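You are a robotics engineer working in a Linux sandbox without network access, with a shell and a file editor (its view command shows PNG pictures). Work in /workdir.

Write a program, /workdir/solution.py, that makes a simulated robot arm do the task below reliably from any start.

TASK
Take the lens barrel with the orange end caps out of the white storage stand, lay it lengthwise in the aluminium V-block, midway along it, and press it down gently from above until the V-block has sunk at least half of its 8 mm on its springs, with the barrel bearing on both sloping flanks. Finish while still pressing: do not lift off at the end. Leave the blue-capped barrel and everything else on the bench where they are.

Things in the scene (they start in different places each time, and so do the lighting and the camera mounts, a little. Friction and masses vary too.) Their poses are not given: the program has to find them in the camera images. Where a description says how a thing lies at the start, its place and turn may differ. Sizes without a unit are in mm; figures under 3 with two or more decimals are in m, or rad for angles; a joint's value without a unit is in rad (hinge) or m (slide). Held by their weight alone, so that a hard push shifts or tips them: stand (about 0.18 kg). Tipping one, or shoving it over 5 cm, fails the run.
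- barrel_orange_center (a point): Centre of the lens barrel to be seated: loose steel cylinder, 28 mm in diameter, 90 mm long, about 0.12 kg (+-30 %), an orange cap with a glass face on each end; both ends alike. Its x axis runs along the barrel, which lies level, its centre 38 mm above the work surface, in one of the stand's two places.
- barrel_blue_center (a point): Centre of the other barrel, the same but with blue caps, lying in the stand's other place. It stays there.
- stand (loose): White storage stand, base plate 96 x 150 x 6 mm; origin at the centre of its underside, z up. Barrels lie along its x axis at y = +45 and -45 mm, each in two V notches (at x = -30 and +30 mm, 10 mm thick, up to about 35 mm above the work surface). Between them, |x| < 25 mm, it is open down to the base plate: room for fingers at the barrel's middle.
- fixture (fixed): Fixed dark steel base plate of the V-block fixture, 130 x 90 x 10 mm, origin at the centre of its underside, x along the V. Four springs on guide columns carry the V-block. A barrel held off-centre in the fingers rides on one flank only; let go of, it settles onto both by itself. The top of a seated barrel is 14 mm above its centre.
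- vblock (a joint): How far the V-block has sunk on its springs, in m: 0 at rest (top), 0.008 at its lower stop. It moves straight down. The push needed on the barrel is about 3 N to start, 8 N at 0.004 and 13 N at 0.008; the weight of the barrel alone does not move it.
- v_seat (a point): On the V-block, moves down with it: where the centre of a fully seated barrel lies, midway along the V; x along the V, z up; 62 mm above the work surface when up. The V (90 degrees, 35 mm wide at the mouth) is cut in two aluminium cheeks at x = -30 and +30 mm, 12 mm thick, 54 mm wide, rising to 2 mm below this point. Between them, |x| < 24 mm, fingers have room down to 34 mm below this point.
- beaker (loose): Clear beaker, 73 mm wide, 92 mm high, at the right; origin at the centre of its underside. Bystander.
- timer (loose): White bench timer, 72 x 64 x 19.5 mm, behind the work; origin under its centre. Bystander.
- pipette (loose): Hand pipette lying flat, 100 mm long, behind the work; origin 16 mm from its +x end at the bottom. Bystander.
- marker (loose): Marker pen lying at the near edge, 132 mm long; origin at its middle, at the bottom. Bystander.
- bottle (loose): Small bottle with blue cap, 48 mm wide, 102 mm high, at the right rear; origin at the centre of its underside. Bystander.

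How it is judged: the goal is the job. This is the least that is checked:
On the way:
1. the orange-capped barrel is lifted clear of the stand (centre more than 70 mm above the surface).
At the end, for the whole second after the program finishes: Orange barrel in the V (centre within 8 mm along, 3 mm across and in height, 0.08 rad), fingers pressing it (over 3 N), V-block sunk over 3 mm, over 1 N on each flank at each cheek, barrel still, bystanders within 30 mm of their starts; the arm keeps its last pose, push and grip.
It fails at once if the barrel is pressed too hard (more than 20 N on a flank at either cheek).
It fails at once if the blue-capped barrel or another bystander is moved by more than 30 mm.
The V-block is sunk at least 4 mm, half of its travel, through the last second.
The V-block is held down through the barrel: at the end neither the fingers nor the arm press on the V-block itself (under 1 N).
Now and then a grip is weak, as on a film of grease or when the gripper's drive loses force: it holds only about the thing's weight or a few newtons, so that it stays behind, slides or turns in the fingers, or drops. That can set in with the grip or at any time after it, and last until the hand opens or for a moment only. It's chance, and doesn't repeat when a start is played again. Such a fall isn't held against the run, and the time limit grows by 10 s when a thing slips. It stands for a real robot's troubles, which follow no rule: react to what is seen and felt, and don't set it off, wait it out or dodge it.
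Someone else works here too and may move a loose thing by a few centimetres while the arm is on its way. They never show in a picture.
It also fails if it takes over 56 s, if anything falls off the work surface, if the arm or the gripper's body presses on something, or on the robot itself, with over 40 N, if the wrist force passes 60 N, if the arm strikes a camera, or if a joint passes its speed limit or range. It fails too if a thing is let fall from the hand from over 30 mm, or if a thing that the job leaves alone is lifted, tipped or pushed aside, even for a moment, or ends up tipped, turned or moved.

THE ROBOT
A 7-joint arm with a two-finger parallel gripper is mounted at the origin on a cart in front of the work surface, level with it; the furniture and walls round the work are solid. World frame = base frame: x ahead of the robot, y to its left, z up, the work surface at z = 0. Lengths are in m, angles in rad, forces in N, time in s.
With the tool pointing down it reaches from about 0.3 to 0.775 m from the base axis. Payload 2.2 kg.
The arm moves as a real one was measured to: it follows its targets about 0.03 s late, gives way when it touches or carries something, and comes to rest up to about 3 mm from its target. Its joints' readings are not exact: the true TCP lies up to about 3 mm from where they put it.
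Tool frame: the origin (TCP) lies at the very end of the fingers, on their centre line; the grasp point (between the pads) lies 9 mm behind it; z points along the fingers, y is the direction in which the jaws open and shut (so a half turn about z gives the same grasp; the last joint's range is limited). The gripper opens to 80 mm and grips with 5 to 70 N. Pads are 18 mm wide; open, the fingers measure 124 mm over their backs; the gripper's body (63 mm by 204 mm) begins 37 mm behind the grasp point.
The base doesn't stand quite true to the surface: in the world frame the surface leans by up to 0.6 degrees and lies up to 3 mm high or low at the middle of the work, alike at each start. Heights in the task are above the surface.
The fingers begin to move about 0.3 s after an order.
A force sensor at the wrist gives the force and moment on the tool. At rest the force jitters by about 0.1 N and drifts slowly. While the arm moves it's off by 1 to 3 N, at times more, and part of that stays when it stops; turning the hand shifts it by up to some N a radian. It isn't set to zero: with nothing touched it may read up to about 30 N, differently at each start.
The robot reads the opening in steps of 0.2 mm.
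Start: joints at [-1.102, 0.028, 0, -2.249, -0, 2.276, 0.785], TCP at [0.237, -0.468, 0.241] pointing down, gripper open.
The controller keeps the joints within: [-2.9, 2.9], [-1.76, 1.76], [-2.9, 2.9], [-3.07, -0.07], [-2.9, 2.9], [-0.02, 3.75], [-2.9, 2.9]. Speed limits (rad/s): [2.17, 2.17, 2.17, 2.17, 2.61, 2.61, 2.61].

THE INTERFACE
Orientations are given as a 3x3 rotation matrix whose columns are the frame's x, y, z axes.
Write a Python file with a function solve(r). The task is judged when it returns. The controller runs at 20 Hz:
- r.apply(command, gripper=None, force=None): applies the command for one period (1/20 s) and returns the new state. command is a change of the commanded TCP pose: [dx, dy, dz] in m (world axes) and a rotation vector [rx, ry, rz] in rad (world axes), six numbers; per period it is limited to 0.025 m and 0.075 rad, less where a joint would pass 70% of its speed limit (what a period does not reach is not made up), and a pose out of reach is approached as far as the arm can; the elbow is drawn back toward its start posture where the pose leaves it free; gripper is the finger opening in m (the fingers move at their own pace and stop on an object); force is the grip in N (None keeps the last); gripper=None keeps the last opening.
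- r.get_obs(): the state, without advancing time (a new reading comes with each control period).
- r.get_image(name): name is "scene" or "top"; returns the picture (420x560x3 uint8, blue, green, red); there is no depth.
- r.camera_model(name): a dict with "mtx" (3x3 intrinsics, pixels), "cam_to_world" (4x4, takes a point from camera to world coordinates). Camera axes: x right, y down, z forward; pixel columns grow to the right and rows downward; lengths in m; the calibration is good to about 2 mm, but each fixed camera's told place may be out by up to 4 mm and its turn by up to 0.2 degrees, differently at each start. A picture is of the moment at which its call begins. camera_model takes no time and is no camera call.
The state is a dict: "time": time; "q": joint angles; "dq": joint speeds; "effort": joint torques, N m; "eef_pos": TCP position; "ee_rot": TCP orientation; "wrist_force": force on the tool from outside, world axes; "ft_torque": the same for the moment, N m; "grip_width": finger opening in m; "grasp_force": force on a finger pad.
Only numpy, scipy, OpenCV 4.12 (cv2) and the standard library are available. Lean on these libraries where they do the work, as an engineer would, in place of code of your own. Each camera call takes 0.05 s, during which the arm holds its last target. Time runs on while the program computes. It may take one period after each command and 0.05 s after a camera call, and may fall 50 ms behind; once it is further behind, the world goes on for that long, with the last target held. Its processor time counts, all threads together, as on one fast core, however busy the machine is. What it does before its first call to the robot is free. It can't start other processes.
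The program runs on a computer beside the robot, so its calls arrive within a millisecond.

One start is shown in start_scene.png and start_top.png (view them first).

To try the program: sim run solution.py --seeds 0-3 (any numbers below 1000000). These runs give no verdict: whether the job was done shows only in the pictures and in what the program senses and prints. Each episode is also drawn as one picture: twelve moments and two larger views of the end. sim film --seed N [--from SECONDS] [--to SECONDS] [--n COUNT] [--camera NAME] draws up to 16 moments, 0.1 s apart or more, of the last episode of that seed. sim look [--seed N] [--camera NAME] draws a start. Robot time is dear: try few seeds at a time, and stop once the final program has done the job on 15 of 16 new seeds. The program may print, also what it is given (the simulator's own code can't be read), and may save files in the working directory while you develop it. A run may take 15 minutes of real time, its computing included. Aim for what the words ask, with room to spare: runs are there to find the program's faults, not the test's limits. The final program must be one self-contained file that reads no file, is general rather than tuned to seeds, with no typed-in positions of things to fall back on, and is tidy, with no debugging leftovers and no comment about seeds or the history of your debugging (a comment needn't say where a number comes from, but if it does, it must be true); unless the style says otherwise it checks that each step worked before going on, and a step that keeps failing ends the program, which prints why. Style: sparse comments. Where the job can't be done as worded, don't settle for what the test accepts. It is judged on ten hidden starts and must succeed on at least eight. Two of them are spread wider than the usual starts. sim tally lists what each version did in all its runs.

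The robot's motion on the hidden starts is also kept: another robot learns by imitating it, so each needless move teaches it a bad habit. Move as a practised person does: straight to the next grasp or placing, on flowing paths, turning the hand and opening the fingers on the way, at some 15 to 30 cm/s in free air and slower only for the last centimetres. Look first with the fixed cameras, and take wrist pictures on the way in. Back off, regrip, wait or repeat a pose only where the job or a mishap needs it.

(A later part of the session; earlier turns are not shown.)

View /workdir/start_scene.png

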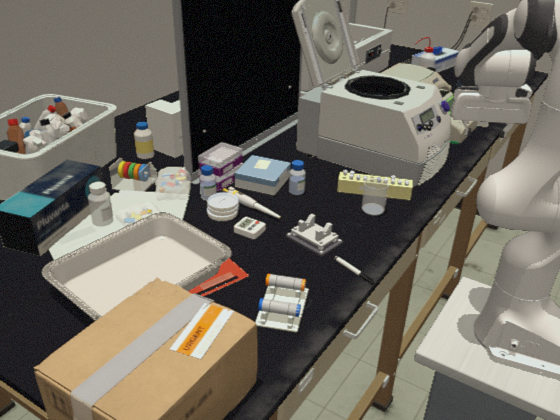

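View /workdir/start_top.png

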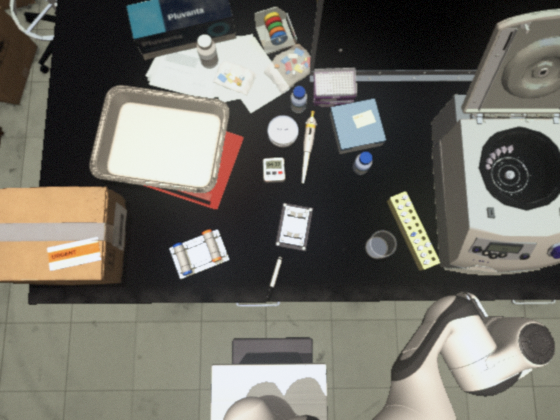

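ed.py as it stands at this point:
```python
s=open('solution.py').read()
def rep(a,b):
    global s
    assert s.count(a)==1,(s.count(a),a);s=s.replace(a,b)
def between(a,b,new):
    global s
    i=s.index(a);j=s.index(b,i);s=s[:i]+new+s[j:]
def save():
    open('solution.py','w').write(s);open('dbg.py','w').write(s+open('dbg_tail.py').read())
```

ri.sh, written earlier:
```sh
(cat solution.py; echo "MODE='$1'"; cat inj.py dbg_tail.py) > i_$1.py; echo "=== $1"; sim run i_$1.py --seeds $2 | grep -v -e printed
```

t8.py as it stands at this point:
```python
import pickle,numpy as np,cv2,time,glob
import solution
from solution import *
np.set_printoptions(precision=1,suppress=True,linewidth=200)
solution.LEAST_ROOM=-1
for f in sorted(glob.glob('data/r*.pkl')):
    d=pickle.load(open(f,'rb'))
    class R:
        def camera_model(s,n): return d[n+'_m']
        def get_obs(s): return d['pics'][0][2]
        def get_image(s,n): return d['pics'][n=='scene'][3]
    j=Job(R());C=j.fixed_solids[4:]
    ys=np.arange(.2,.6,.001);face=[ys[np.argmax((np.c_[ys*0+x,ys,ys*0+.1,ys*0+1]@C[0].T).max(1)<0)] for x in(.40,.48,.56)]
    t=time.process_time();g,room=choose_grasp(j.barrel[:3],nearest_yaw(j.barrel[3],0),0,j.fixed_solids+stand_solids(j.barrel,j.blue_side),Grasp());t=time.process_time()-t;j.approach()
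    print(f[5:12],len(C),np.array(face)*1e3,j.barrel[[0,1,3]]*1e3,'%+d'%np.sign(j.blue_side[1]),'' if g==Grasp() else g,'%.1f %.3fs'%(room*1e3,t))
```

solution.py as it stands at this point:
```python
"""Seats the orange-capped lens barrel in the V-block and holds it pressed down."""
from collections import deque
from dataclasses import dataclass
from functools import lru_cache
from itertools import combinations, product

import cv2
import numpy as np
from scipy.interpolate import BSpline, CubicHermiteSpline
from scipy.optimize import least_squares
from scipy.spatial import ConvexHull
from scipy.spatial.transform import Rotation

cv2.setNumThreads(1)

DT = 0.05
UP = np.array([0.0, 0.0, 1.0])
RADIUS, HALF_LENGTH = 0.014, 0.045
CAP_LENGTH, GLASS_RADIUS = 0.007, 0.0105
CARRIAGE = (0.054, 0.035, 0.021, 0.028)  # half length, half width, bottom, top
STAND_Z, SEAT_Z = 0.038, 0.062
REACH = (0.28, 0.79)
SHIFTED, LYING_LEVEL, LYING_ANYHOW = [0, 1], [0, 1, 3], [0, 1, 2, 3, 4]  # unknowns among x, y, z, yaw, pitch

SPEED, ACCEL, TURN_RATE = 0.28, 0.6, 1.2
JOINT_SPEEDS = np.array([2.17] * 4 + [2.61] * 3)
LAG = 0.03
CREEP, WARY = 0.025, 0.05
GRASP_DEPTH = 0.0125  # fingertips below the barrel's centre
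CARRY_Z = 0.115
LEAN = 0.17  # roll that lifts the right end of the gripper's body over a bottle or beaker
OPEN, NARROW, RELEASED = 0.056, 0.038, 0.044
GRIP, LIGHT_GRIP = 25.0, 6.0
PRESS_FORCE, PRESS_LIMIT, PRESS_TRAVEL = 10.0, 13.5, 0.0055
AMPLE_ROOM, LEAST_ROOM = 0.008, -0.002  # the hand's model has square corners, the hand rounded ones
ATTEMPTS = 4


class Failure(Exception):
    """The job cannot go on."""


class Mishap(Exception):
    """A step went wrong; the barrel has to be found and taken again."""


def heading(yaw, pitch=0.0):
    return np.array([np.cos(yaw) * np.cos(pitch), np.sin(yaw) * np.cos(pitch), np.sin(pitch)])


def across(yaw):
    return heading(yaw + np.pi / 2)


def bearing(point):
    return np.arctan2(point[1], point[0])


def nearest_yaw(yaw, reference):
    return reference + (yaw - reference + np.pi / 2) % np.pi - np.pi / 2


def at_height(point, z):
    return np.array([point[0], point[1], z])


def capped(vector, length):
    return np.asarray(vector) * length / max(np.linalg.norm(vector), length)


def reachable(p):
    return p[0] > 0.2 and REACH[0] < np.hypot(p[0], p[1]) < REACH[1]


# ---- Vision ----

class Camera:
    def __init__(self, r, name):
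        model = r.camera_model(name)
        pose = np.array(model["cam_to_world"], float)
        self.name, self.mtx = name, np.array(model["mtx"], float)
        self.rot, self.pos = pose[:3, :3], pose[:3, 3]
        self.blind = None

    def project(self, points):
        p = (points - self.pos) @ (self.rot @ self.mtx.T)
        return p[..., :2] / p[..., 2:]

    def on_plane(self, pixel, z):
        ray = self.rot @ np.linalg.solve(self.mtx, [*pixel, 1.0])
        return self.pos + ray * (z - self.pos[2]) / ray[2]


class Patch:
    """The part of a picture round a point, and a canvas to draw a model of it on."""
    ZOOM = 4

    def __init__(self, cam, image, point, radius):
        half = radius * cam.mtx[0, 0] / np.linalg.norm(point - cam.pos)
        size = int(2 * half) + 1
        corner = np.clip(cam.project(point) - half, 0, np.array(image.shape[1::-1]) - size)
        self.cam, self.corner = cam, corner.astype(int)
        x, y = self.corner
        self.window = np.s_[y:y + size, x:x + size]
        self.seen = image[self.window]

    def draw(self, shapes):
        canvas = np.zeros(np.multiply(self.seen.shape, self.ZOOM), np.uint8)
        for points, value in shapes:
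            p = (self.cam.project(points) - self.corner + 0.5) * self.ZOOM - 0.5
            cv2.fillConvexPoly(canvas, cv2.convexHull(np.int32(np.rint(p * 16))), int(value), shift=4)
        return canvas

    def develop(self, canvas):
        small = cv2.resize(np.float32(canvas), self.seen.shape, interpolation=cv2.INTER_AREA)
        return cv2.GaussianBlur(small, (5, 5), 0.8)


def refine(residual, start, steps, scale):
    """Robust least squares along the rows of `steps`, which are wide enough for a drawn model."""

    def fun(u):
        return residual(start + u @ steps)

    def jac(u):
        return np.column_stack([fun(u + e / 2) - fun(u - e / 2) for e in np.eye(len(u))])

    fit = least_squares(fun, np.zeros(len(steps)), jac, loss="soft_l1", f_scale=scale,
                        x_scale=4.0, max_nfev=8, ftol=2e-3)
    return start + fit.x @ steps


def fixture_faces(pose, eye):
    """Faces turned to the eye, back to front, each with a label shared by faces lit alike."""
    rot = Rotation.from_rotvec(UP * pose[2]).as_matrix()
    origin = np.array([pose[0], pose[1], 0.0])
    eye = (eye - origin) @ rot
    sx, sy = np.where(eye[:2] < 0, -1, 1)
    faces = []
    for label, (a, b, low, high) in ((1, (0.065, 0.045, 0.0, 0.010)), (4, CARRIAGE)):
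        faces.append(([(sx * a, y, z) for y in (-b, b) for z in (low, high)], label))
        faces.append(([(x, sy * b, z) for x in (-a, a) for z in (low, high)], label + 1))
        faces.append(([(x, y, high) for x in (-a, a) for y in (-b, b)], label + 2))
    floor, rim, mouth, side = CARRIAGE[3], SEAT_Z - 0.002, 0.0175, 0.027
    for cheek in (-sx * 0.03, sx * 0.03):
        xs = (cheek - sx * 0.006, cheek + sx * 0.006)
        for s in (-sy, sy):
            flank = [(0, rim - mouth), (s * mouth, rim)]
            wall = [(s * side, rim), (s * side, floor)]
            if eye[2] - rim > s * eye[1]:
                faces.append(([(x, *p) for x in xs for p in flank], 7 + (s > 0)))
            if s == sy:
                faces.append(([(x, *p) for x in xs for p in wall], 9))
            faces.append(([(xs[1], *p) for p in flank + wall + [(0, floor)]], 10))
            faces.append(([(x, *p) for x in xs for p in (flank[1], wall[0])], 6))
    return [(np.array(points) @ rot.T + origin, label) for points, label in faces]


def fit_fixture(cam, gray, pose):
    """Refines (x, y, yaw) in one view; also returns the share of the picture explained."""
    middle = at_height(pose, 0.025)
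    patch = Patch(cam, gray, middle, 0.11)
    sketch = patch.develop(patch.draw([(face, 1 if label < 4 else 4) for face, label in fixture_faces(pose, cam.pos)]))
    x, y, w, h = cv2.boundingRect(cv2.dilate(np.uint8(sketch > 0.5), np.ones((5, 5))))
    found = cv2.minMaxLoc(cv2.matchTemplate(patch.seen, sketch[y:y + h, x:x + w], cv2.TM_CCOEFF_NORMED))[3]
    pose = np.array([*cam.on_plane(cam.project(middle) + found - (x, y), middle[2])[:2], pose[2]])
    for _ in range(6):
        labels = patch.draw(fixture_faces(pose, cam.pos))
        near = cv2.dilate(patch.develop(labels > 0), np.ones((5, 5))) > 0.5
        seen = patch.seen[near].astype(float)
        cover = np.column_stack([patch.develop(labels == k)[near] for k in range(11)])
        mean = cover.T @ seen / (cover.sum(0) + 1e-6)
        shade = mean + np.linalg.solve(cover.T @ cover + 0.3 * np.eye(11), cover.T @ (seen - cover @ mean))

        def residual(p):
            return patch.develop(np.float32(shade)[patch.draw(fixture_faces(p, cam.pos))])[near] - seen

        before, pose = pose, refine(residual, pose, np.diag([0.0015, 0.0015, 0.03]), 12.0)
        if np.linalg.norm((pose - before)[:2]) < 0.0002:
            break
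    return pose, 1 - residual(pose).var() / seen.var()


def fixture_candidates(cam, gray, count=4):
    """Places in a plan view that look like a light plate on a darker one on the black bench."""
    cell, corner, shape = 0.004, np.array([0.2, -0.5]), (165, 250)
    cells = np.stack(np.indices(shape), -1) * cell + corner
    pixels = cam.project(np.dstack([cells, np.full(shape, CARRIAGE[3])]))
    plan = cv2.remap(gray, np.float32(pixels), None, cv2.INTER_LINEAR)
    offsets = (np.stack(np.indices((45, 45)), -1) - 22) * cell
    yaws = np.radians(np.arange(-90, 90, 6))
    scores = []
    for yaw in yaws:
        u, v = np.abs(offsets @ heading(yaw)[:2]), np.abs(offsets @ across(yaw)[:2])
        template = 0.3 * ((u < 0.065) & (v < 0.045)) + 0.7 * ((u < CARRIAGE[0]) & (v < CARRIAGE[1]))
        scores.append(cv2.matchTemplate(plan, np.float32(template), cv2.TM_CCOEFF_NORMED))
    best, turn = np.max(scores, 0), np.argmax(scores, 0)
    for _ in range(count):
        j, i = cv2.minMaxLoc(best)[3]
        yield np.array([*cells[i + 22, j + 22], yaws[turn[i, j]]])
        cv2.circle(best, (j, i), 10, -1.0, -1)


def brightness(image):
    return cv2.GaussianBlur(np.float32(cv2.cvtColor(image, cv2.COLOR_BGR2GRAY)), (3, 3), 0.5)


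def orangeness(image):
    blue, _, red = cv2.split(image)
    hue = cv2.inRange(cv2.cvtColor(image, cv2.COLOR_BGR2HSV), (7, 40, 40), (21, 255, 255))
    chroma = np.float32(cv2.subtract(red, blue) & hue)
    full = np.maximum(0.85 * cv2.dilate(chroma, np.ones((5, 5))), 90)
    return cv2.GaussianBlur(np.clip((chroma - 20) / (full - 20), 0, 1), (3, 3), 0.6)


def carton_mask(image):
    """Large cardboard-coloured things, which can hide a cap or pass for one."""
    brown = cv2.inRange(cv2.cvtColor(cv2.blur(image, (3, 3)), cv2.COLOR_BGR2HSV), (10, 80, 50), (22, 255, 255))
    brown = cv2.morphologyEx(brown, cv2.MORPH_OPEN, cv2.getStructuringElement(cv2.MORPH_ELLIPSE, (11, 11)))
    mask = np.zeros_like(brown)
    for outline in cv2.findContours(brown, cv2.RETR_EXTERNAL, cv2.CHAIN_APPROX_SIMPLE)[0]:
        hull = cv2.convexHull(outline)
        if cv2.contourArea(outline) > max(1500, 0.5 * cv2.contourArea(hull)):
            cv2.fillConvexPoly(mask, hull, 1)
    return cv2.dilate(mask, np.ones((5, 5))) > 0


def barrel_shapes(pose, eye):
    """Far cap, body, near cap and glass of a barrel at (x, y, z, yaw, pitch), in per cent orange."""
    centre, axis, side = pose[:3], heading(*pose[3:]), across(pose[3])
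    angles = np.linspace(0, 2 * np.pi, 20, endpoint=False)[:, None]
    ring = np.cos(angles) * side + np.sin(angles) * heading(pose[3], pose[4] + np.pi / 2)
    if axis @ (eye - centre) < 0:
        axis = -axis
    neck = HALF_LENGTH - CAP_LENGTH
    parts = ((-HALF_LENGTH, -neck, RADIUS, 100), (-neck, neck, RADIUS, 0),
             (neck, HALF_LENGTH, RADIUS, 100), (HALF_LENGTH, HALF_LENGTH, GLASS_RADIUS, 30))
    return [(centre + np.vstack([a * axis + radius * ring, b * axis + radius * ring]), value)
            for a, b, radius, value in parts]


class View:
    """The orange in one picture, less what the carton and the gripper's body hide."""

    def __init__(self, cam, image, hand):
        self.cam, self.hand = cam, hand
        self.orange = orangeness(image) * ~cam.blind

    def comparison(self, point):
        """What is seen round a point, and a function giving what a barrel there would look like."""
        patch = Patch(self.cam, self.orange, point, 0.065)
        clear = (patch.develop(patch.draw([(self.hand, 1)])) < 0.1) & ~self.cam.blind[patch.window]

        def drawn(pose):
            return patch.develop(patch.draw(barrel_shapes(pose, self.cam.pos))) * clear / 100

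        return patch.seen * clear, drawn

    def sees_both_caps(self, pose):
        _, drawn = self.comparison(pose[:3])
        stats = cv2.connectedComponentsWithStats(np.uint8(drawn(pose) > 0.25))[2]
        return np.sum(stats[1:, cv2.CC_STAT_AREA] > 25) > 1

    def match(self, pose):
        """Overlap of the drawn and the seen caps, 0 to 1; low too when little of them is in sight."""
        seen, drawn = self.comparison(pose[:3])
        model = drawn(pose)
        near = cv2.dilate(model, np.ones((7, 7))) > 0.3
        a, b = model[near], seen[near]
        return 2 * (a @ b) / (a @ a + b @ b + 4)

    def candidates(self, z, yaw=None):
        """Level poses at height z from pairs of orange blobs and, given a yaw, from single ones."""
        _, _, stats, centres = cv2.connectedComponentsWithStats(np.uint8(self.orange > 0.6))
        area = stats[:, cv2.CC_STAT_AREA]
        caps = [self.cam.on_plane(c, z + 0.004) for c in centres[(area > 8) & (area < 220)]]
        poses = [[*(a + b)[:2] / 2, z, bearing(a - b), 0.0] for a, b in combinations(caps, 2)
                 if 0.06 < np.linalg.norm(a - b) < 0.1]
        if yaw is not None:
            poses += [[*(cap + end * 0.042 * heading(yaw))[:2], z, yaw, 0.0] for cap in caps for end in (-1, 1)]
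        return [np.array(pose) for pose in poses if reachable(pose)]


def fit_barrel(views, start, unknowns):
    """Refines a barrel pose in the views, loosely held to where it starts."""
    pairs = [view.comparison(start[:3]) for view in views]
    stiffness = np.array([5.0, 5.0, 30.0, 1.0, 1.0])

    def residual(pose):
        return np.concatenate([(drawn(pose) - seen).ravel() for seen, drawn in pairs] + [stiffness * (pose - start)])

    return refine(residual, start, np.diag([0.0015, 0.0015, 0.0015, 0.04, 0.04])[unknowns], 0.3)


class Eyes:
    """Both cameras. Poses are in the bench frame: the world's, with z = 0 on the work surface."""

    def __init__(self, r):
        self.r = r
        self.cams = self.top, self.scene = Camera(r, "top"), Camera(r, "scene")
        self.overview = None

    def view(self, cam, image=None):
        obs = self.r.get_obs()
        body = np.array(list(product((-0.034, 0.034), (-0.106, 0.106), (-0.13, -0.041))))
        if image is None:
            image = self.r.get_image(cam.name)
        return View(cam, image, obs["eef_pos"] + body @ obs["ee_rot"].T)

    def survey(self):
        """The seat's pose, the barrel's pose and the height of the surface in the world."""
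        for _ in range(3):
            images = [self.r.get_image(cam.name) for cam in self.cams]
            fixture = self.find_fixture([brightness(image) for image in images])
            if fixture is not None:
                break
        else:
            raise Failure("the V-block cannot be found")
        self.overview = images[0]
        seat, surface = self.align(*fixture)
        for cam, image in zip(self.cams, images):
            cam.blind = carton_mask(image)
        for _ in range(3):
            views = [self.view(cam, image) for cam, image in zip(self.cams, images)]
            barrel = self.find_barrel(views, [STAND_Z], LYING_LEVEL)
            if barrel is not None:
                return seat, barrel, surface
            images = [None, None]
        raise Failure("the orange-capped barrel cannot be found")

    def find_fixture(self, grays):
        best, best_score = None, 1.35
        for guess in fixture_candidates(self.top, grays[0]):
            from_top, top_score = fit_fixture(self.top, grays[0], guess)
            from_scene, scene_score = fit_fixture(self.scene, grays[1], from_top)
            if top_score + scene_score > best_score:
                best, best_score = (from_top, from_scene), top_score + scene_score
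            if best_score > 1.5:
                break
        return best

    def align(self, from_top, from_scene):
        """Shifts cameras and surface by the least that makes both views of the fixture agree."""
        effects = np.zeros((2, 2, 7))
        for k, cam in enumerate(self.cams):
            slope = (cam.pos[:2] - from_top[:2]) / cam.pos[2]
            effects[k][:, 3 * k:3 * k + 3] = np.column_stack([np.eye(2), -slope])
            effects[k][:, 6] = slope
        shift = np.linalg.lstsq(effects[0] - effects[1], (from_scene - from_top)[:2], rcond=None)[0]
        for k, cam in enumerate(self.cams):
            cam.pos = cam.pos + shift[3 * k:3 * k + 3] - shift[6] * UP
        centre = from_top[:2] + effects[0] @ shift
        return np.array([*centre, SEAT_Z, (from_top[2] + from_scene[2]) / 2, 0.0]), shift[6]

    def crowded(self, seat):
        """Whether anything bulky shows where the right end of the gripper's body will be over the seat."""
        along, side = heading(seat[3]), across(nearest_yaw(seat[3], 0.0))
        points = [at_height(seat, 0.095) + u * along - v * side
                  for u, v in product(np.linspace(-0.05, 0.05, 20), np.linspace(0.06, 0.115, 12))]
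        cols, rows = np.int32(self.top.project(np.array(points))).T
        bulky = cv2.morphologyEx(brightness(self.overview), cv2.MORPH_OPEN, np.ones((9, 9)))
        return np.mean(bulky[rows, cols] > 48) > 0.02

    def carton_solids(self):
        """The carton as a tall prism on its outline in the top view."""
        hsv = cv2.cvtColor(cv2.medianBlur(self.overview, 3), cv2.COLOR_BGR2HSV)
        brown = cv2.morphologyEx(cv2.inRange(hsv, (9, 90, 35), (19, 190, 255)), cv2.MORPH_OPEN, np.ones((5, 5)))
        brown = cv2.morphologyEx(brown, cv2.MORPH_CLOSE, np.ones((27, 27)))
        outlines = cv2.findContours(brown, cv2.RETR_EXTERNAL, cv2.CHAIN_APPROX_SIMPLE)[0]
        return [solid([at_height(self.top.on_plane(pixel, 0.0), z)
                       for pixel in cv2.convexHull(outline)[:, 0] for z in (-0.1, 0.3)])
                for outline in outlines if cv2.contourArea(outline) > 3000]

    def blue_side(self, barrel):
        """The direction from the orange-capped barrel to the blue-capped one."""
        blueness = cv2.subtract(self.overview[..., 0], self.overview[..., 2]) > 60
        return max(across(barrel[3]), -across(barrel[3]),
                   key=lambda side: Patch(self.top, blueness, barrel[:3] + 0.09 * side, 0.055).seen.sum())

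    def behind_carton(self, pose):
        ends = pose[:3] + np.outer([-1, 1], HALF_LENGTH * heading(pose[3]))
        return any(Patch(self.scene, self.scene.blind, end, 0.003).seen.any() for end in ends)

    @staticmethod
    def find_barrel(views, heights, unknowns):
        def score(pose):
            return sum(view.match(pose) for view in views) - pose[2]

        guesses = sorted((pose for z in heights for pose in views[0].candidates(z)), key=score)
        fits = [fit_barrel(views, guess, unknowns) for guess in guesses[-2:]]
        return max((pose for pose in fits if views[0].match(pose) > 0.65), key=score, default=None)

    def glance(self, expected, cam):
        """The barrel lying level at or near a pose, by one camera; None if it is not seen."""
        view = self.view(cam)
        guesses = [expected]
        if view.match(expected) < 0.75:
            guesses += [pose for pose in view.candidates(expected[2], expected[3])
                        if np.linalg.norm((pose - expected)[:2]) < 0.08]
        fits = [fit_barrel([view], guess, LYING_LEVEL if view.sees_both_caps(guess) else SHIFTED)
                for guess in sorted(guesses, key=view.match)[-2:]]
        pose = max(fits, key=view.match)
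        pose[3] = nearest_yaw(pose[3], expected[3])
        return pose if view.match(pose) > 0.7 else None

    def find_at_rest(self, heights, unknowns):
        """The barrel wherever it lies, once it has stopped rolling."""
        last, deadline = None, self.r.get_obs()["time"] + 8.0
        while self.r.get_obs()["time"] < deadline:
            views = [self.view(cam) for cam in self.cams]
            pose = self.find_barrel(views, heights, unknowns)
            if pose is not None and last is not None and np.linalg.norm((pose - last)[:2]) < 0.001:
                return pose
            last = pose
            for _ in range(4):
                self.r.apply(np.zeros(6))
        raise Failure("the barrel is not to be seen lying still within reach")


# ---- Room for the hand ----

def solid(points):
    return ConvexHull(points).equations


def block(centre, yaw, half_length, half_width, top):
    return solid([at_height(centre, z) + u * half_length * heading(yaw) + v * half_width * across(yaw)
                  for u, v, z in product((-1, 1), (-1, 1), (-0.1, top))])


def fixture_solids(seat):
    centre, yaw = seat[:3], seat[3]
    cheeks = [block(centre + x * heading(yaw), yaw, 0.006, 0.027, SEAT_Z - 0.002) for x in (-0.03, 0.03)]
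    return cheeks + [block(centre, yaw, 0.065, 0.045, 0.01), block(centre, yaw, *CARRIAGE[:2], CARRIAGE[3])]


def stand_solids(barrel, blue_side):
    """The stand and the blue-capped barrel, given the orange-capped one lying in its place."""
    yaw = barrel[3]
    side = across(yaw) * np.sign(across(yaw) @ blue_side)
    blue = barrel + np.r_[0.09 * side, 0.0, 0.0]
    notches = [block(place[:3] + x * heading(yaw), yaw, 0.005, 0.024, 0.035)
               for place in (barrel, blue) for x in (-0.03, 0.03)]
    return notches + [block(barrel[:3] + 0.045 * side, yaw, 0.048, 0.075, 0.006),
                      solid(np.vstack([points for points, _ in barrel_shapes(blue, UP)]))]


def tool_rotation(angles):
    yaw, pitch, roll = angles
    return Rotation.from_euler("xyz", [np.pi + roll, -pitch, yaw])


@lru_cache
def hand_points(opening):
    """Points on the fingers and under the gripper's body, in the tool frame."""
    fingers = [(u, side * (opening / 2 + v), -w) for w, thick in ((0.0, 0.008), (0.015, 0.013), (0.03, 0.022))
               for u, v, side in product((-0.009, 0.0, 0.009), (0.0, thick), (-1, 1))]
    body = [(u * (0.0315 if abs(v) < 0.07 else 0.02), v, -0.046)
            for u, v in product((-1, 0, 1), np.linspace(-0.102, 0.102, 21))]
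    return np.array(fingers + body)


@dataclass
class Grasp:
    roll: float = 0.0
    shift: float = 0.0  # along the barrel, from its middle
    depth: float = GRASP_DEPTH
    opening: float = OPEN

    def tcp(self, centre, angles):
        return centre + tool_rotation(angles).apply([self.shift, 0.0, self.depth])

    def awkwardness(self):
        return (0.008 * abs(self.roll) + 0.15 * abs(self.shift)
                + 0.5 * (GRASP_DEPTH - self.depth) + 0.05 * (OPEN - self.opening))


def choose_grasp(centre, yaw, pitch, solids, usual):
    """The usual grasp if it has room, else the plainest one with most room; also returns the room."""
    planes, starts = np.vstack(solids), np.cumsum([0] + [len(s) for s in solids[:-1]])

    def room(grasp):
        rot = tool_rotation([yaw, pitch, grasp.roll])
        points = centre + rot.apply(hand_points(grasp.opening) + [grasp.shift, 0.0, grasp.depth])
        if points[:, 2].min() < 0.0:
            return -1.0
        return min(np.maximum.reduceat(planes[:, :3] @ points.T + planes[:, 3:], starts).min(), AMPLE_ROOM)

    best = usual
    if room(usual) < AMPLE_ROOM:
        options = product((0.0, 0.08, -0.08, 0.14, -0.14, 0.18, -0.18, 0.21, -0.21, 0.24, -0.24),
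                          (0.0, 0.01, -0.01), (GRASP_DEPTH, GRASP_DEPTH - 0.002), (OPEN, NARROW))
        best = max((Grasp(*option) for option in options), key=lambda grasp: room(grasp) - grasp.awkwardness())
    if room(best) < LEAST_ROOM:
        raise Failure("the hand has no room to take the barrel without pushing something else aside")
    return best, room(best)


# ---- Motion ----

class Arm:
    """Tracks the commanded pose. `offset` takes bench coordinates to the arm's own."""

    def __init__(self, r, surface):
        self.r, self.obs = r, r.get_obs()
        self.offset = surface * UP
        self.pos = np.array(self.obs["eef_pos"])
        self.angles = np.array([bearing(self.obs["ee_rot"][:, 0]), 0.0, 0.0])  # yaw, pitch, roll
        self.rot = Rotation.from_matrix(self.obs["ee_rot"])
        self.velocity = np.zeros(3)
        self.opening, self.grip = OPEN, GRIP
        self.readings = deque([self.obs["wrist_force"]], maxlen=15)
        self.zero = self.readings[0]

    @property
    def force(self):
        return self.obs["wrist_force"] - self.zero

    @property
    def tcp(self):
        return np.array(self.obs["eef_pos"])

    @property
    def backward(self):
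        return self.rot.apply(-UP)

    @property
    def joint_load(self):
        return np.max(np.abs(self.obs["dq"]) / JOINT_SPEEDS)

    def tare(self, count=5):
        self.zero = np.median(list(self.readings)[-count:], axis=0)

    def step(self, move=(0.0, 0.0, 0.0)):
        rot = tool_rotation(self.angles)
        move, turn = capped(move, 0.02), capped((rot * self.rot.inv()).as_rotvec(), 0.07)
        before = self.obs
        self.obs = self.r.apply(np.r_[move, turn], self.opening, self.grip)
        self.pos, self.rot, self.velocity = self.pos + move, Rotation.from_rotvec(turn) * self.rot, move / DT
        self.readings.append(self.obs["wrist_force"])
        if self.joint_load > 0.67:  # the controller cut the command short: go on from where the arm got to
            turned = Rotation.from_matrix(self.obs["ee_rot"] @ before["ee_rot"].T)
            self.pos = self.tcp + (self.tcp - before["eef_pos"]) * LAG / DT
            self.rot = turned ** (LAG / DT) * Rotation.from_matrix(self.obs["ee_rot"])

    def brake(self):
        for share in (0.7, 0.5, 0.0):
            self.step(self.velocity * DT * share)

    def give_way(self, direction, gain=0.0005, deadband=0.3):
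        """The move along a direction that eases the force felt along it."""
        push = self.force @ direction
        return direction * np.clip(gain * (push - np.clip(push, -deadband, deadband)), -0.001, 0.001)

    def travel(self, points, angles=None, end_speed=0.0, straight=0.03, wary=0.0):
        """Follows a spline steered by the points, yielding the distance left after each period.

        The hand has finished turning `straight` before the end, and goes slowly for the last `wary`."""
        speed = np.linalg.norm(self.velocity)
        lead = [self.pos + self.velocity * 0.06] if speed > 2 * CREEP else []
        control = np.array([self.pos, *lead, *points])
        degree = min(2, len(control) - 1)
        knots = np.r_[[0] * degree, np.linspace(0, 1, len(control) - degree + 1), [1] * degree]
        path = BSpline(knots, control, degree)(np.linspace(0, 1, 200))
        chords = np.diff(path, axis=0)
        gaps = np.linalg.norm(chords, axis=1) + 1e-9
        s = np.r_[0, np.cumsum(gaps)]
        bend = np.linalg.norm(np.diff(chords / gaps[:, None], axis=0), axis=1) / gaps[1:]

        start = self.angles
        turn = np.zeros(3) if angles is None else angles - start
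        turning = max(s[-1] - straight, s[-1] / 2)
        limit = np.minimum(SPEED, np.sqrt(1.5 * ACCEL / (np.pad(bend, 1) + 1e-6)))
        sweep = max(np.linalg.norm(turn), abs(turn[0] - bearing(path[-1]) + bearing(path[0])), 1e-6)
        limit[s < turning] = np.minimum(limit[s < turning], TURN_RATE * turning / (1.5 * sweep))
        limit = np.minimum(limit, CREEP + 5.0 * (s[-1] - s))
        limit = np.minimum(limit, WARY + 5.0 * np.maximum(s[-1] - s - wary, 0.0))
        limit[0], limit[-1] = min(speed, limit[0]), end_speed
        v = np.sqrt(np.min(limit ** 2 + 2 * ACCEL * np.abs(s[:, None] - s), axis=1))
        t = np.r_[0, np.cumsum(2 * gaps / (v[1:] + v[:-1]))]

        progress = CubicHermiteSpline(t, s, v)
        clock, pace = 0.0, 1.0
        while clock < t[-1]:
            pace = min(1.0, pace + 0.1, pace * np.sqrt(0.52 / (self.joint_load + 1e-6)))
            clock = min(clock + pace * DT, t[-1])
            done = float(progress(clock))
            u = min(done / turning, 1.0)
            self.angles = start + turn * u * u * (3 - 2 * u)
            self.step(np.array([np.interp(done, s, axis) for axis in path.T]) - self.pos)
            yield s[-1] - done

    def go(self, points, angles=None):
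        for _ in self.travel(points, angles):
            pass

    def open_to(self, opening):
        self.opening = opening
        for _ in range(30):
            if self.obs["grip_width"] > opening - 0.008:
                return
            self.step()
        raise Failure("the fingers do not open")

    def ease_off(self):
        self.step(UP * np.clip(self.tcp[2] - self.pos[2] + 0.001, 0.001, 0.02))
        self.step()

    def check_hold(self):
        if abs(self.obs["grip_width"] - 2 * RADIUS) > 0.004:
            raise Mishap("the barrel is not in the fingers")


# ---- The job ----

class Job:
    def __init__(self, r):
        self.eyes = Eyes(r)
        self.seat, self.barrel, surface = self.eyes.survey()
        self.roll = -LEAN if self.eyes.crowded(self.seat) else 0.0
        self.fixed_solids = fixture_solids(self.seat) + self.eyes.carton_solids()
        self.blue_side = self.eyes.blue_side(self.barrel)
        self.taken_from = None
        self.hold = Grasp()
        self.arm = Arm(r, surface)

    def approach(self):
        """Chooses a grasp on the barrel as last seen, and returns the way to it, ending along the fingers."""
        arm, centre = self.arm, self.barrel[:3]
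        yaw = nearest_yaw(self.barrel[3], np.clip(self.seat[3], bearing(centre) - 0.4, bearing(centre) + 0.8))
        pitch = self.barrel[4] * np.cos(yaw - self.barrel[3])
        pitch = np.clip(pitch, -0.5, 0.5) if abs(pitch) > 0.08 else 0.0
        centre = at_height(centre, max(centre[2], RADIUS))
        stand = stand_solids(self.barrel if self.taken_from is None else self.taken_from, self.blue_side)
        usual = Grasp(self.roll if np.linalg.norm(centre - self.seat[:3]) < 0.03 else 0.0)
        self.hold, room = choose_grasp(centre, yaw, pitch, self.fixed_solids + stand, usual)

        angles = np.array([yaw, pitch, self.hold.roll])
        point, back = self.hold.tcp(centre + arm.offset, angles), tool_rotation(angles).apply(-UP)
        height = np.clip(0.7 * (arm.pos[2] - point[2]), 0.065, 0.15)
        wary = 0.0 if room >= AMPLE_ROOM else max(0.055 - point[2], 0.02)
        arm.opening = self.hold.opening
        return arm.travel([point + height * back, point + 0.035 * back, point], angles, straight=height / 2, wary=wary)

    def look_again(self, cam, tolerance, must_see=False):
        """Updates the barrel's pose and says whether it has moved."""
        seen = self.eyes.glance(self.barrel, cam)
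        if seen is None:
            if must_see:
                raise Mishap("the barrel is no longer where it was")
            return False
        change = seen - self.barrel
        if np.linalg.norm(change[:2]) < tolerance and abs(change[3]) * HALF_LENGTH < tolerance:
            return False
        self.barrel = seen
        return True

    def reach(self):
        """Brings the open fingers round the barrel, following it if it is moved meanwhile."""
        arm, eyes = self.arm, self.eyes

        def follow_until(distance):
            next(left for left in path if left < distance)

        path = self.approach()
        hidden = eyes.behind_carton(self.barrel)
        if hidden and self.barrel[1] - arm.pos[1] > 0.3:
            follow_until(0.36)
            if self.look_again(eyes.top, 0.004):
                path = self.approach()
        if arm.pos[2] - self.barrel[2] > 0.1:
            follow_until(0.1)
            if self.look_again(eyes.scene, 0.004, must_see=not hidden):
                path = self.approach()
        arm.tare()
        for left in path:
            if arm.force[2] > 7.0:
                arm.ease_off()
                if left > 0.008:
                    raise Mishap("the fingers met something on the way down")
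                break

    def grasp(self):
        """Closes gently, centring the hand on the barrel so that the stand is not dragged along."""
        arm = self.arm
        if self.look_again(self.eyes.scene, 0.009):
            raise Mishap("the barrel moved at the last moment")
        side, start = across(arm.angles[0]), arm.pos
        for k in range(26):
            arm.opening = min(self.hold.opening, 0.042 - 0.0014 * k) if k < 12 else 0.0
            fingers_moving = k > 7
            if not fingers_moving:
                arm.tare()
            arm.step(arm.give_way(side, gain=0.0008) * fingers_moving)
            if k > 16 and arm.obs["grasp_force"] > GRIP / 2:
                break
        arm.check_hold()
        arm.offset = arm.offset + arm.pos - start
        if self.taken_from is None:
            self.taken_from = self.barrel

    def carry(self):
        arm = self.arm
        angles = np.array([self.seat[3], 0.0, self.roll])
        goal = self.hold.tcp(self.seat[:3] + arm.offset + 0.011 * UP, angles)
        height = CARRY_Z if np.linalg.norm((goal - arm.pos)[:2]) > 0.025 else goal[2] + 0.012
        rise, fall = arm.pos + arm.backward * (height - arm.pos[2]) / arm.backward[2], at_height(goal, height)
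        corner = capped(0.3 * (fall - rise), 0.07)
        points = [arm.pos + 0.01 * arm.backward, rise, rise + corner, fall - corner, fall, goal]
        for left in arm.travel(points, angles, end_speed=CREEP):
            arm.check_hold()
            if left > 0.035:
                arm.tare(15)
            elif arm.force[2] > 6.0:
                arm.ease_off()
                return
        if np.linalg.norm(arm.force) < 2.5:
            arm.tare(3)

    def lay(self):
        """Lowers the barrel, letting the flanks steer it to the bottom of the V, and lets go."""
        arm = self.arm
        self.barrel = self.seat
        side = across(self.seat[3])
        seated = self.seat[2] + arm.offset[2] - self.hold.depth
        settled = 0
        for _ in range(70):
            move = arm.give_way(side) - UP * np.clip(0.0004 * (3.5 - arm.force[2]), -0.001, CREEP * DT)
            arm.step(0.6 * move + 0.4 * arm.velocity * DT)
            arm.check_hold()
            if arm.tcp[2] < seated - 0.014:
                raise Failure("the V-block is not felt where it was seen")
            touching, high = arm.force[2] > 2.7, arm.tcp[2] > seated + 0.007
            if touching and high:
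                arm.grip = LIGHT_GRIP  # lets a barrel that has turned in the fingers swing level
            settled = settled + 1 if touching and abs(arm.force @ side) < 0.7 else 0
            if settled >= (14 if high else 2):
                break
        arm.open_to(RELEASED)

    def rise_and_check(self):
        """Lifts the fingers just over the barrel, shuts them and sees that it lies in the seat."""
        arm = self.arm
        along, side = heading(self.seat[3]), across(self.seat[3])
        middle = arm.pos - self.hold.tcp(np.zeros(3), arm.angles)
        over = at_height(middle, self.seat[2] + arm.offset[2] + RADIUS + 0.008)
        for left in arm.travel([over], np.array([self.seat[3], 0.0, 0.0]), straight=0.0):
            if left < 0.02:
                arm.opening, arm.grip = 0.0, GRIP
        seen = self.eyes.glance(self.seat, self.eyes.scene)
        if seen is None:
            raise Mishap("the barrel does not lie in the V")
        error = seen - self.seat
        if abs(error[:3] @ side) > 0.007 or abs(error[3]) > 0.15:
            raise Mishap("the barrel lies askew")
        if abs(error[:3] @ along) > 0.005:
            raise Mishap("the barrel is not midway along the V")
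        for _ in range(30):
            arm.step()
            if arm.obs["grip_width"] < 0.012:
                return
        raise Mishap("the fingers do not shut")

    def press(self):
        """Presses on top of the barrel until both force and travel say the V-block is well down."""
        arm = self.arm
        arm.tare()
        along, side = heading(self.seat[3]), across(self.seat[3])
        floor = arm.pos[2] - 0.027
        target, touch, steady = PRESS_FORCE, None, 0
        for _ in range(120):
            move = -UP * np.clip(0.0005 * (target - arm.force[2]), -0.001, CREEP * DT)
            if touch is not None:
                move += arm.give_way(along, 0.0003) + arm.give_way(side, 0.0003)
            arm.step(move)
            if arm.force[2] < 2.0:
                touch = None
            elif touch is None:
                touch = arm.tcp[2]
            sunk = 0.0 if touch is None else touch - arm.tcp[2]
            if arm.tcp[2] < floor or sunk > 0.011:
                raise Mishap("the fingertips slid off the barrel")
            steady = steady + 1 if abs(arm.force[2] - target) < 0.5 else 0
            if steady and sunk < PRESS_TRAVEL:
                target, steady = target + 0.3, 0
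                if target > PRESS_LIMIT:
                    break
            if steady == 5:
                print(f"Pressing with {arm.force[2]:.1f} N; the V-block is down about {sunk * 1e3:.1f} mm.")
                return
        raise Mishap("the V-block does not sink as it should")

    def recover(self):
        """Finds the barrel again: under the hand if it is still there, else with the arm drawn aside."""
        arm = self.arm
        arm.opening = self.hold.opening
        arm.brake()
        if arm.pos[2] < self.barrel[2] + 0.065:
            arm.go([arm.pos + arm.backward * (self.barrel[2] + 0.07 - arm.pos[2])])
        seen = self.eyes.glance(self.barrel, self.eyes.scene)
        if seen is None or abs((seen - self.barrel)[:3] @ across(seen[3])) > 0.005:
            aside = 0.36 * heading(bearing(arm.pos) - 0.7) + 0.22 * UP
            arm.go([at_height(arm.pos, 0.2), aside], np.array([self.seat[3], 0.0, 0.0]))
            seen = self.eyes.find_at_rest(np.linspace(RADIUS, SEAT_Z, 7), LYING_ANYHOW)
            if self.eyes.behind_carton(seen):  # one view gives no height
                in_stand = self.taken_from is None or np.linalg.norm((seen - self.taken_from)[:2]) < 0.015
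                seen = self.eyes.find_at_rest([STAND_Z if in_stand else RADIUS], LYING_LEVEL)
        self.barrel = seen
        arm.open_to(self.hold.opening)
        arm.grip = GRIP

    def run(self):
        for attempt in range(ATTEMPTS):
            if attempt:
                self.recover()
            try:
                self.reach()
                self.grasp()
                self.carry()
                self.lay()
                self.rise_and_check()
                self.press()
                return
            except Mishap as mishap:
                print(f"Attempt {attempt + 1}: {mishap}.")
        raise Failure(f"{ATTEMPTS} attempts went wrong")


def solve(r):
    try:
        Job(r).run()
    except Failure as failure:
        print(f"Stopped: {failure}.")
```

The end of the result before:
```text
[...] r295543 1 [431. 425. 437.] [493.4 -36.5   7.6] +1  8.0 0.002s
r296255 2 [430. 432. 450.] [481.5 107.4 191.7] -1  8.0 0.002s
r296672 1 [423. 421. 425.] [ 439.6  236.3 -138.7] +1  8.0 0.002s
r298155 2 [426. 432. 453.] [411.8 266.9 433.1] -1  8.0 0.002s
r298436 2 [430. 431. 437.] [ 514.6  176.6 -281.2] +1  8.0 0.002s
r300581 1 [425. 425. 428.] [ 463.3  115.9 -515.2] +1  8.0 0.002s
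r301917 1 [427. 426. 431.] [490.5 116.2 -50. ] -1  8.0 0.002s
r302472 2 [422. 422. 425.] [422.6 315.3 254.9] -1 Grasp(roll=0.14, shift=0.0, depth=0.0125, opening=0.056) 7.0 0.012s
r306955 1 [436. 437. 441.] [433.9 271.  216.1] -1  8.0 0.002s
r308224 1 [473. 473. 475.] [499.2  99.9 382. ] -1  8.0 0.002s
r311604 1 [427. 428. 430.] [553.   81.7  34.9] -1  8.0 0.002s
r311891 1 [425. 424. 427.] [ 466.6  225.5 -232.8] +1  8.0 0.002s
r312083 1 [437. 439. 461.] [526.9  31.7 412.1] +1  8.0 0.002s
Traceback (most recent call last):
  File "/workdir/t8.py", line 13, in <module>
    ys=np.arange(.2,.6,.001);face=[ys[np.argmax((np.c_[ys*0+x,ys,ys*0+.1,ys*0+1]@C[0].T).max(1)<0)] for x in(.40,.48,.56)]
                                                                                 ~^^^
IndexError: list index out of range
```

```bash
cd /workdir; python3 - <<'E'
import pickle,numpy as np,cv2,glob
from solution import *
A=[]
for f in sorted(glob.glob('data/r*.pkl')):
    d=pickle.load(open(f,'rb'))
    class R:
        def camera_model(s,n): return d[n+'_m']
    c=Camera(R(),'top');h=cv2.cvtColor(cv2.medianBlur(d['pics'][0][3],3),cv2.COLOR_BGR2HSV)
    A.append(np.concatenate([h[tuple(c.project(np.array(p)).astype(int)[::-1])] for p in((.57,.5,.16),(.58,.417,.08),(0.4,.5,-.8))]))
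    if 'r312739' in f:print(A[-1])
print(np.percentile(A,[0,10,50,90,100],axis=0))
from ed import *
between("    def carton_solids","    def blue_side",'''    def carton_solids(self):
        """The carton, as a prism under its lid in the top view."""
        hsv = cv2.cvtColor(cv2.medianBlur(self.overview, 3), cv2.COLOR_BGR2HSV)
        brown = cv2.inRange(hsv, (9, 85, 60), (20, 190, 255))
        lid = np.uint8((brown > 0) & (hsv[..., 2] > 0.8 * cv2.mean(hsv, brown)[2]))
        lid = cv2.morphologyEx(lid, cv2.MORPH_OPEN, np.ones((5, 5)))
        lid = cv2.morphologyEx(lid, cv2.MORPH_CLOSE, np.ones((27, 27)))
        outlines = cv2.findContours(lid, cv2.RETR_EXTERNAL, cv2.CHAIN_APPROX_SIMPLE)[0]
        return [solid([at_height(self.top.on_plane(pixel, CARTON_HEIGHT), z)
                       for pixel in cv2.convexHull(outline)[:, 0] for z in (-0.1, CARTON_HEIGHT)])
                for outline in outlines if cv2.contourArea(outline) > 2000]

''')
rep("REACH = (","CARTON_HEIGHT = 0.16\nREACH = (")
save()
E
sed -i 's/for x in(.40,.48,.56)\]/for x in(.40,.48,.56) if C]/' t8.py;OMP_NUM_THREADS=1 python3 t8.py
```

```text
[ 20  83 239  20  35  65 120  11  45]
[[ 16.   81.  208.   13.    3.   65.    0.    0.   17. ]
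 [ 16.   93.8 211.7  17.   16.1  84.7   0.    6.3  21.7]
 [ 17.  101.  219.   19.5  25.5  98.  120.   17.5  27.5]
 [ 18.  107.3 232.6  25.3  38.  139.7 150.   35.3  36. ]
 [ 20.  115.  239.   45.   50.  232.  150.   47.   45. ]]
r280789 1 [413. 408. 409.] [395.1 263.9 615.4] -1  8.0 0.002s
r283284 1 [426. 427. 427.] [544.8 -37.9 143.3] +1  8.0 0.002s
r283473 1 [425. 423. 423.] [ 459.   268.2 -556.9] -1  8.0 0.002s
r283966 1 [419. 421. 423.] [ 434.2   81.5 -360.6] +1  8.0 0.002s
r285860 1 [425. 426. 427.] [500.1 227.6 140.5] -1  8.0 0.002s
r288400 1 [422. 424. 427.] [419.7 151.8 111.1] +1  8.0 0.002s
r288498 1 [426. 425. 423.] [404.5 213.3 308.1] -1  8.0 0.002s
r289486 1 [421. 420. 422.] [ 462.2  275.9 -113.7] -1  8.0 0.002s
r289808 1 [423. 424. 426.] [434.  147.3 -60.1] +1  8.0 0.002s
r291776 1 [423. 424. 426.] [ 499.6  307.3 -638.7] -1  8.0 0.002s
r292191 1 [420. 420. 423.] [ 516.6  217.1 -508.4] -1  8.0 0.002s
r293521 1 [421. 421. 423.] [ 428.   136.1 -326.3] -1  8.0 0.002s
r293905 1 [425. 426. 428.] [507.9 175.9 135.1] -1  8.0 0.002s
r295106 1 [423. 421. 422.] [ 464.6   33.7 -407.4] +1  8.0 0.002s
r295543 1 [423. 423. 424.] [493.4 -36.5   7.6] +1  8.0 0.002s
r296255 1 [424. 425. 426.] [481.5 107.4 191.7] -1  8.0 0.002s
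r296672 1 [424. 424. 426.] [ 439.6  236.3 -138.7] +1  8.0 0.002s
r298155 1 [422. 420. 421.] [411.8 266.9 433.1] -1  8.0 0.002s
r298436 1 [430. 431. 433.] [ 514.6  176.6 -281.2] +1  8.0 0.002s
r300581 1 [419. 420. 422.] [ 463.3  115.9 -515.2] +1  8.0 0.002s
r301917 1 [421. 421. 422.] [490.5 116.2 -50. ] -1  8.0 0.002s
r302472 1 [419. 418. 421.] [422.6 315.3 254.9] -1 Grasp(roll=0.14, shift=-0.01, depth=0.0125, opening=0.056) 6.0 0.011s
r306955 1 [495. 430. 460.] [433.9 271.  216.1] -1  8.0 0.002s
r308224 1 [425. 426. 429.] [499.2  99.9 382. ] -1  8.0 0.002s
r311604 1 [424. 425. 428.] [553.   81.7  34.9] -1  8.0 0.002s
r311891 1 [424. 421. 422.] [ 466.6  225.5 -232.8] +1  8.0 0.002s
r312083 1 [423. 423. 425.] [526.9  31.7 412.1] +1  8.0 0.002s
r312739 1 [431. 437. 462.] [417.8 183.8 -28.1] +1  8.0 0.002s
r313480 1 [420. 419. 421.] [ 541.4  142.1 -222. ] +1  8.0 0.002s
r313963 1 [418. 417. 419.] [494.4 152.8 510.5] +1  8.0 0.002s
r314092 1 [418. 417. 419.] [ 452.7   28.6 -194.9] +1  8.0 0.002s
r314168 1 [424. 424. 426.] [437.8 223.6 -74.2] +1  8.0 0.002s
r315367 1 [418. 416. 418.] [480.1 337.4 -48. ] -1 Grasp(roll=0.24, shift=0.0, depth=0.0125, opening=0.056) -13.7 0.011s
r315972 1 [423. 425. 427.] [439.6 247.  163. ] -1  8.0 0.002s
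r316027 1 [426. 428. 430.] [447.1  91.2 -19.4] +1  8.0 0.002s
r316303 1 [426. 427. 428.] [ 449.   195.3 -112.4] -1  8.0 0.002s
r316746 1 [425. 425. 426.] [531.3  56.9 296.2] -1  8.0 0.002s
r319508 1 [376. 375. 379.] [ 437.3  268.2 -103.2] -1 Grasp(roll=0.14, shift=0.0, depth=0.0125, opening=0.056) 6.2 0.011s
```

```bash
cd /workdir; python3 - <<'E'
from ed import *
between("    def carton_solids","    def blue_side",'''    def carton_solids(self):
        """The carton as a prism: its brown outline from above, drawn down its side to the black bench."""
        hsv = cv2.cvtColor(cv2.medianBlur(self.overview, 5), cv2.COLOR_BGR2HSV)
        brown = cv2.morphologyEx(cv2.inRange(hsv, (9, 76, 90), (21, 190, 255)), cv2.MORPH_OPEN, np.ones((5, 5)))
        bench = cv2.morphologyEx(np.uint8(hsv[..., 2] < BENCH_GRAY), cv2.MORPH_OPEN, np.ones((5, 5)))
        brown &= cv2.fillConvexPoly(np.zeros_like(bench), cv2.convexHull(largest_outline(bench)), 255)
        outline = largest_outline(cv2.morphologyEx(brown, cv2.MORPH_CLOSE, np.ones((27, 27))))
        if outline is None or cv2.contourArea(outline) < 1500:
            return []
        footprint, allowed = None, None
        for z in np.arange(0.0, CARTON_HEIGHT + 0.04, 0.005):
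            corners = np.array([at_height(self.top.on_plane(p, z), 0.0) for p in cv2.convexHull(outline)[:, 0]])
            pixels = np.int32(np.rint(self.top.project(corners)))
            on_bench = cv2.countNonZero(cv2.fillConvexPoly(np.zeros_like(bench), pixels, 1) & bench)
            allowed = allowed or on_bench + 40
            if on_bench > allowed:
                break
            footprint = corners
        return [solid(np.vstack([footprint - 0.1 * UP, footprint + CARTON_HEIGHT * UP]))]

''')
rep("def orangeness",'''def largest_outline(mask):
    outlines = cv2.findContours(mask, cv2.RETR_EXTERNAL, cv2.CHAIN_APPROX_SIMPLE)[0]
    return max(outlines, key=cv2.contourArea, default=None)


def orangeness''')
rep("[rows, cols] > 48","[rows, cols] > BENCH_GRAY")
rep("REACH = (","BENCH_GRAY = 48  # the bare bench is darker than this\nREACH = (")
save()
E
OMP_NUM_THREADS=1 python3 t8.py
```

```text
r280789 1 [415. 417. 420.] [395.1 263.9 615.4] -1  8.0 0.003s
r283284 1 [438. 438. 438.] [544.8 -37.9 143.3] +1  8.0 0.002s
r283473 1 [450. 450. 451.] [ 459.   268.2 -556.9] -1  8.0 0.002s
r283966 1 [423. 423. 425.] [ 434.2   81.5 -360.6] +1  8.0 0.002s
r285860 1 [430. 429. 430.] [500.1 227.6 140.5] -1  8.0 0.002s
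r288400 1 [427. 427. 429.] [419.7 151.8 111.1] +1  8.0 0.002s
r288498 1 [430. 429. 431.] [404.5 213.3 308.1] -1  8.0 0.002s
r289486 1 [427. 427. 429.] [ 462.2  275.9 -113.7] -1  8.0 0.002s
r289808 1 [434. 442. 449.] [434.  147.3 -60.1] +1  8.0 0.002s
r291776 1 [424. 425. 427.] [ 499.6  307.3 -638.7] -1  8.0 0.002s
r292191 0 [] [ 516.6  217.1 -508.4] -1  8.0 0.002s
r293521 0 [] [ 428.   136.1 -326.3] -1  8.0 0.002s
r293905 1 [449. 449. 450.] [507.9 175.9 135.1] -1  8.0 0.002s
r295106 1 [426. 427. 428.] [ 464.6   33.7 -407.4] +1  8.0 0.002s
r295543 1 [426. 425. 426.] [493.4 -36.5   7.6] +1  8.0 0.002s
r296255 1 [427. 427. 429.] [481.5 107.4 191.7] -1  8.0 0.002s
r296672 1 [444. 444. 446.] [ 439.6  236.3 -138.7] +1  8.0 0.002s
r298155 1 [425. 425. 427.] [411.8 266.9 433.1] -1  8.0 0.002s
r298436 1 [457. 458. 459.] [ 514.6  176.6 -281.2] +1  8.0 0.002s
r300581 1 [429. 422. 419.] [ 463.3  115.9 -515.2] +1  8.0 0.002s
r301917 1 [422. 419. 423.] [490.5 116.2 -50. ] -1  8.0 0.002s
r302472 1 [424. 425. 427.] [422.6 315.3 254.9] -1 Grasp(roll=0.08, shift=0.0, depth=0.0125, opening=0.056) 7.8 0.011s
r306955 1 [434. 435. 437.] [433.9 271.  216.1] -1  8.0 0.002s
r308224 0 [] [499.2  99.9 382. ] -1  8.0 0.002s
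r311604 1 [426. 426. 428.] [553.   81.7  34.9] -1  8.0 0.002s
r311891 1 [435. 435. 437.] [ 466.6  225.5 -232.8] +1  8.0 0.002s
r312083 0 [] [526.9  31.7 412.1] +1  8.0 0.002s
r312739 1 [440. 440. 442.] [417.8 183.8 -28.1] +1  8.0 0.002s
r313480 1 [431. 426. 422.] [ 541.4  142.1 -222. ] +1  8.0 0.002s
r313963 1 [434. 434. 435.] [494.4 152.8 510.5] +1  8.0 0.002s
r314092 1 [420. 423. 425.] [ 452.7   28.6 -194.9] +1  8.0 0.002s
r314168 1 [425. 427. 429.] [437.8 223.6 -74.2] +1  8.0 0.002s
r315367 0 [] [480.1 337.4 -48. ] -1  8.0 0.002s
r315972 1 [458. 458. 459.] [439.6 247.  163. ] -1  8.0 0.002s
r316027 1 [429. 429. 432.] [447.1  91.2 -19.4] +1  8.0 0.002s
r316303 1 [461. 461. 462.] [ 449.   195.3 -112.4] -1  8.0 0.002s
r316746 1 [429. 428. 430.] [531.3  56.9 296.2] -1  8.0 0.002s
r319508 1 [420. 414. 417.] [ 437.3  268.2 -103.2] -1  8.0 0.002s
```

```bash
cd /workdir; python3 - <<'E'
from ed import *
between("def largest_outline","def orangeness","")
between("    def carton_solids","    def blue_side",'''    def carton_solids(self):
        """The carton, as a prism under its lid in the top view."""
        hsv = cv2.cvtColor(cv2.medianBlur(self.overview, 3), cv2.COLOR_BGR2HSV)
        brown = cv2.inRange(hsv, (9, 80, 60), (21, 190, 255))
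        lid = np.uint8((brown > 0) & (hsv[..., 2] > 0.8 * cv2.mean(hsv, brown)[2]))
        lid = cv2.morphologyEx(lid, cv2.MORPH_OPEN, np.ones((5, 5)))
        lid = cv2.morphologyEx(lid, cv2.MORPH_CLOSE, np.ones((27, 27)))
        solids = []
        for outline in cv2.findContours(lid, cv2.RETR_EXTERNAL, cv2.CHAIN_APPROX_SIMPLE)[0]:
            hull = cv2.convexHull(outline)
            if not 2000 < cv2.contourArea(hull) < 20000:
                continue
            for z in (CARTON_HEIGHT, 0.0):  # a brightly lit side takes the outline down to the bench
                foot = np.array([at_height(self.top.on_plane(pixel, z), 0.0) for pixel in hull[:, 0]])
                under = cv2.fillConvexPoly(np.zeros_like(lid), np.int32(self.top.project(foot)), 1) > 0
                if np.mean(hsv[under, 2] < BENCH_GRAY) < 0.05:
                    break
            if foot[:, 0].min() > REACH[0]:
                solids.append(solid(np.vstack([foot - 0.1 * UP, foot + CARTON_HEIGHT * UP])))
        return solids

''')
save()
E
OMP_NUM_THREADS=1 python3 t8.py >o.txt && cut -c1-28 o.txt | paste - - - - && grep Grasp o.txt && { sim run dbg.py --seeds 34; sim run dbg.py --seeds 39; sh ri.sh drop 37-38; sh ri.sh tilt 35; } | grep -v -e drawn -e printed
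```

```text
r280789 1 [413. 408. 409.] [	r283284 1 [426. 427. 427.] [	r283473 1 [425. 423. 423.] [	r283966 1 [419. 421. 423.] [
r285860 1 [425. 426. 427.] [	r288400 1 [421. 423. 425.] [	r288498 1 [426. 425. 423.] [	r289486 1 [421. 420. 422.] [
r289808 1 [423. 424. 426.] [	r291776 1 [422. 424. 426.] [	r292191 1 [420. 420. 423.] [	r293521 1 [421. 421. 423.] [
r293905 1 [425. 426. 428.] [	r295106 1 [423. 421. 422.] [	r295543 1 [423. 423. 424.] [	r296255 1 [424. 425. 426.] [
r296672 1 [424. 424. 426.] [	r298155 1 [422. 420. 421.] [	r298436 1 [430. 431. 433.] [	r300581 1 [419. 420. 421.] [
r301917 1 [421. 421. 422.] [	r302472 1 [419. 418. 421.] [	r306955 1 [428. 426. 429.] [	r308224 1 [425. 426. 429.] [
r311604 1 [424. 425. 428.] [	r311891 1 [424. 421. 422.] [	r312083 1 [423. 422. 425.] [	r312739 1 [429. 428. 427.] [
r313480 1 [419. 419. 421.] [	r313963 1 [418. 417. 419.] [	r314092 1 [418. 417. 419.] [	r314168 1 [424. 424. 426.] [
r315367 1 [418. 416. 418.] [	r315972 1 [423. 425. 427.] [	r316027 1 [426. 428. 430.] [	r316303 1 [426. 427. 428.] [
r316746 1 [425. 425. 426.] [	r319508 1 [431. 424. 428.] [		
r302472 1 [419. 418. 421.] [422.6 315.3 254.9] -1 Grasp(roll=0.14, shift=-0.01, depth=0.0125, opening=0.056) 6.0 0.012s
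r315367 1 [418. 416. 418.] [480.1 337.4 -48. ] -1 Grasp(roll=0.24, shift=0.0, depth=0.0125, opening=0.056) -13.7 0.010s
seed 34: ran (1.67 s, 0.17 s of it while the program computed)
  peaks (forces smoothed over 0.04 s; joint_speed as a share of its limit): {'wrist_N': 0.05, 'joint_speed': 0.0}
    barrel [480.1 337.4  38.  -48.    0. ] seat [532.3  -6.   62.  409.    0. ] roll 0.0
    Stopped: the hand has no room to take the barrel without pushing something else aside.
    r315367
1 run
seed 39: ran (13.09 s, 0.14 s of it while the program computed)
  peaks (forces smoothed over 0.04 s; joint_speed as a share of its limit): {'wrist_N': 10.41, 'joint_speed': 0.32}
    barrel [422.6 315.3  38.  254.9   0. ] seat [ 465.2 -113.6   62.    58.     0. ] roll 0.0
      glance reach (array([-0.2, -0.9, -2.9]), 0.91)
      glance reach (array([ 0.2,  0.8, -0. ]), 0.9)
      glance grasp (array([ 1. ,  0.3, -0. ]), 0.9)
     grasp t5.7 off [-0.2  0.6  0.3] F [ 0.3 -0.3  0.5] gf 19.1
      lay t9.5 al/ac [-10.   2.] z 49.5 F [-0.2 -0.2  1.2]
      glance rise_and_check (array([-0.5, -1.3,  0. ]), 0.88)
    Pressing with 10.1 N; the V-block is down about 6.7 mm.
      press t11.7 al/ac [-3.2  2.8] z 64.5 F [-0.5  0.3 10.1]
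    r302472
1 run
=== drop
seed 37: stopped at 0.00 s: the program stopped with an error, or used up its computing time (0.0 s)
  peaks (forces smoothed over 0.04 s; joint_speed as a share of its limit): {'wrist_N': 0.0, 'joint_speed': 0.0}
    Traceback (most recent call last):
      File "/workdir/i_drop.py", line 855, in <module>
        _gp=Job.grasp_pose
            ^^^^^^^^^^^^^^
    AttributeError: type object 'Job' has no attribute 'grasp_pose'
seed 38: stopped at 0.00 s: the program stopped with an error, or used up its computing time (0.0 s)
  peaks (forces smoothed over 0.04 s; joint_speed as a share of its limit): {'wrist_N': 0.0, 'joint_speed': 0.0}
    Traceback (most recent call last):
      File "/workdir/i_drop.py", line 855, in <module>
        _gp=Job.grasp_pose
            ^^^^^^^^^^^^^^
    AttributeError: type object 'Job' has no attribute 'grasp_pose'
2 run
=== tilt
seed 35: stopped at 0.00 s: the program stopped with an error, or used up its computing time (0.0 s)
  peaks (forces smoothed over 0.04 s; joint_speed as a share of its limit): {'wrist_N': 0.0, 'joint_speed': 0.0}
    Traceback (most recent call last):
      File "/workdir/i_tilt.py", line 855, in <module>
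        _gp=Job.grasp_pose
            ^^^^^^^^^^^^^^
    AttributeError: type object 'Job' has no attribute 'grasp_pose'
1 run
```

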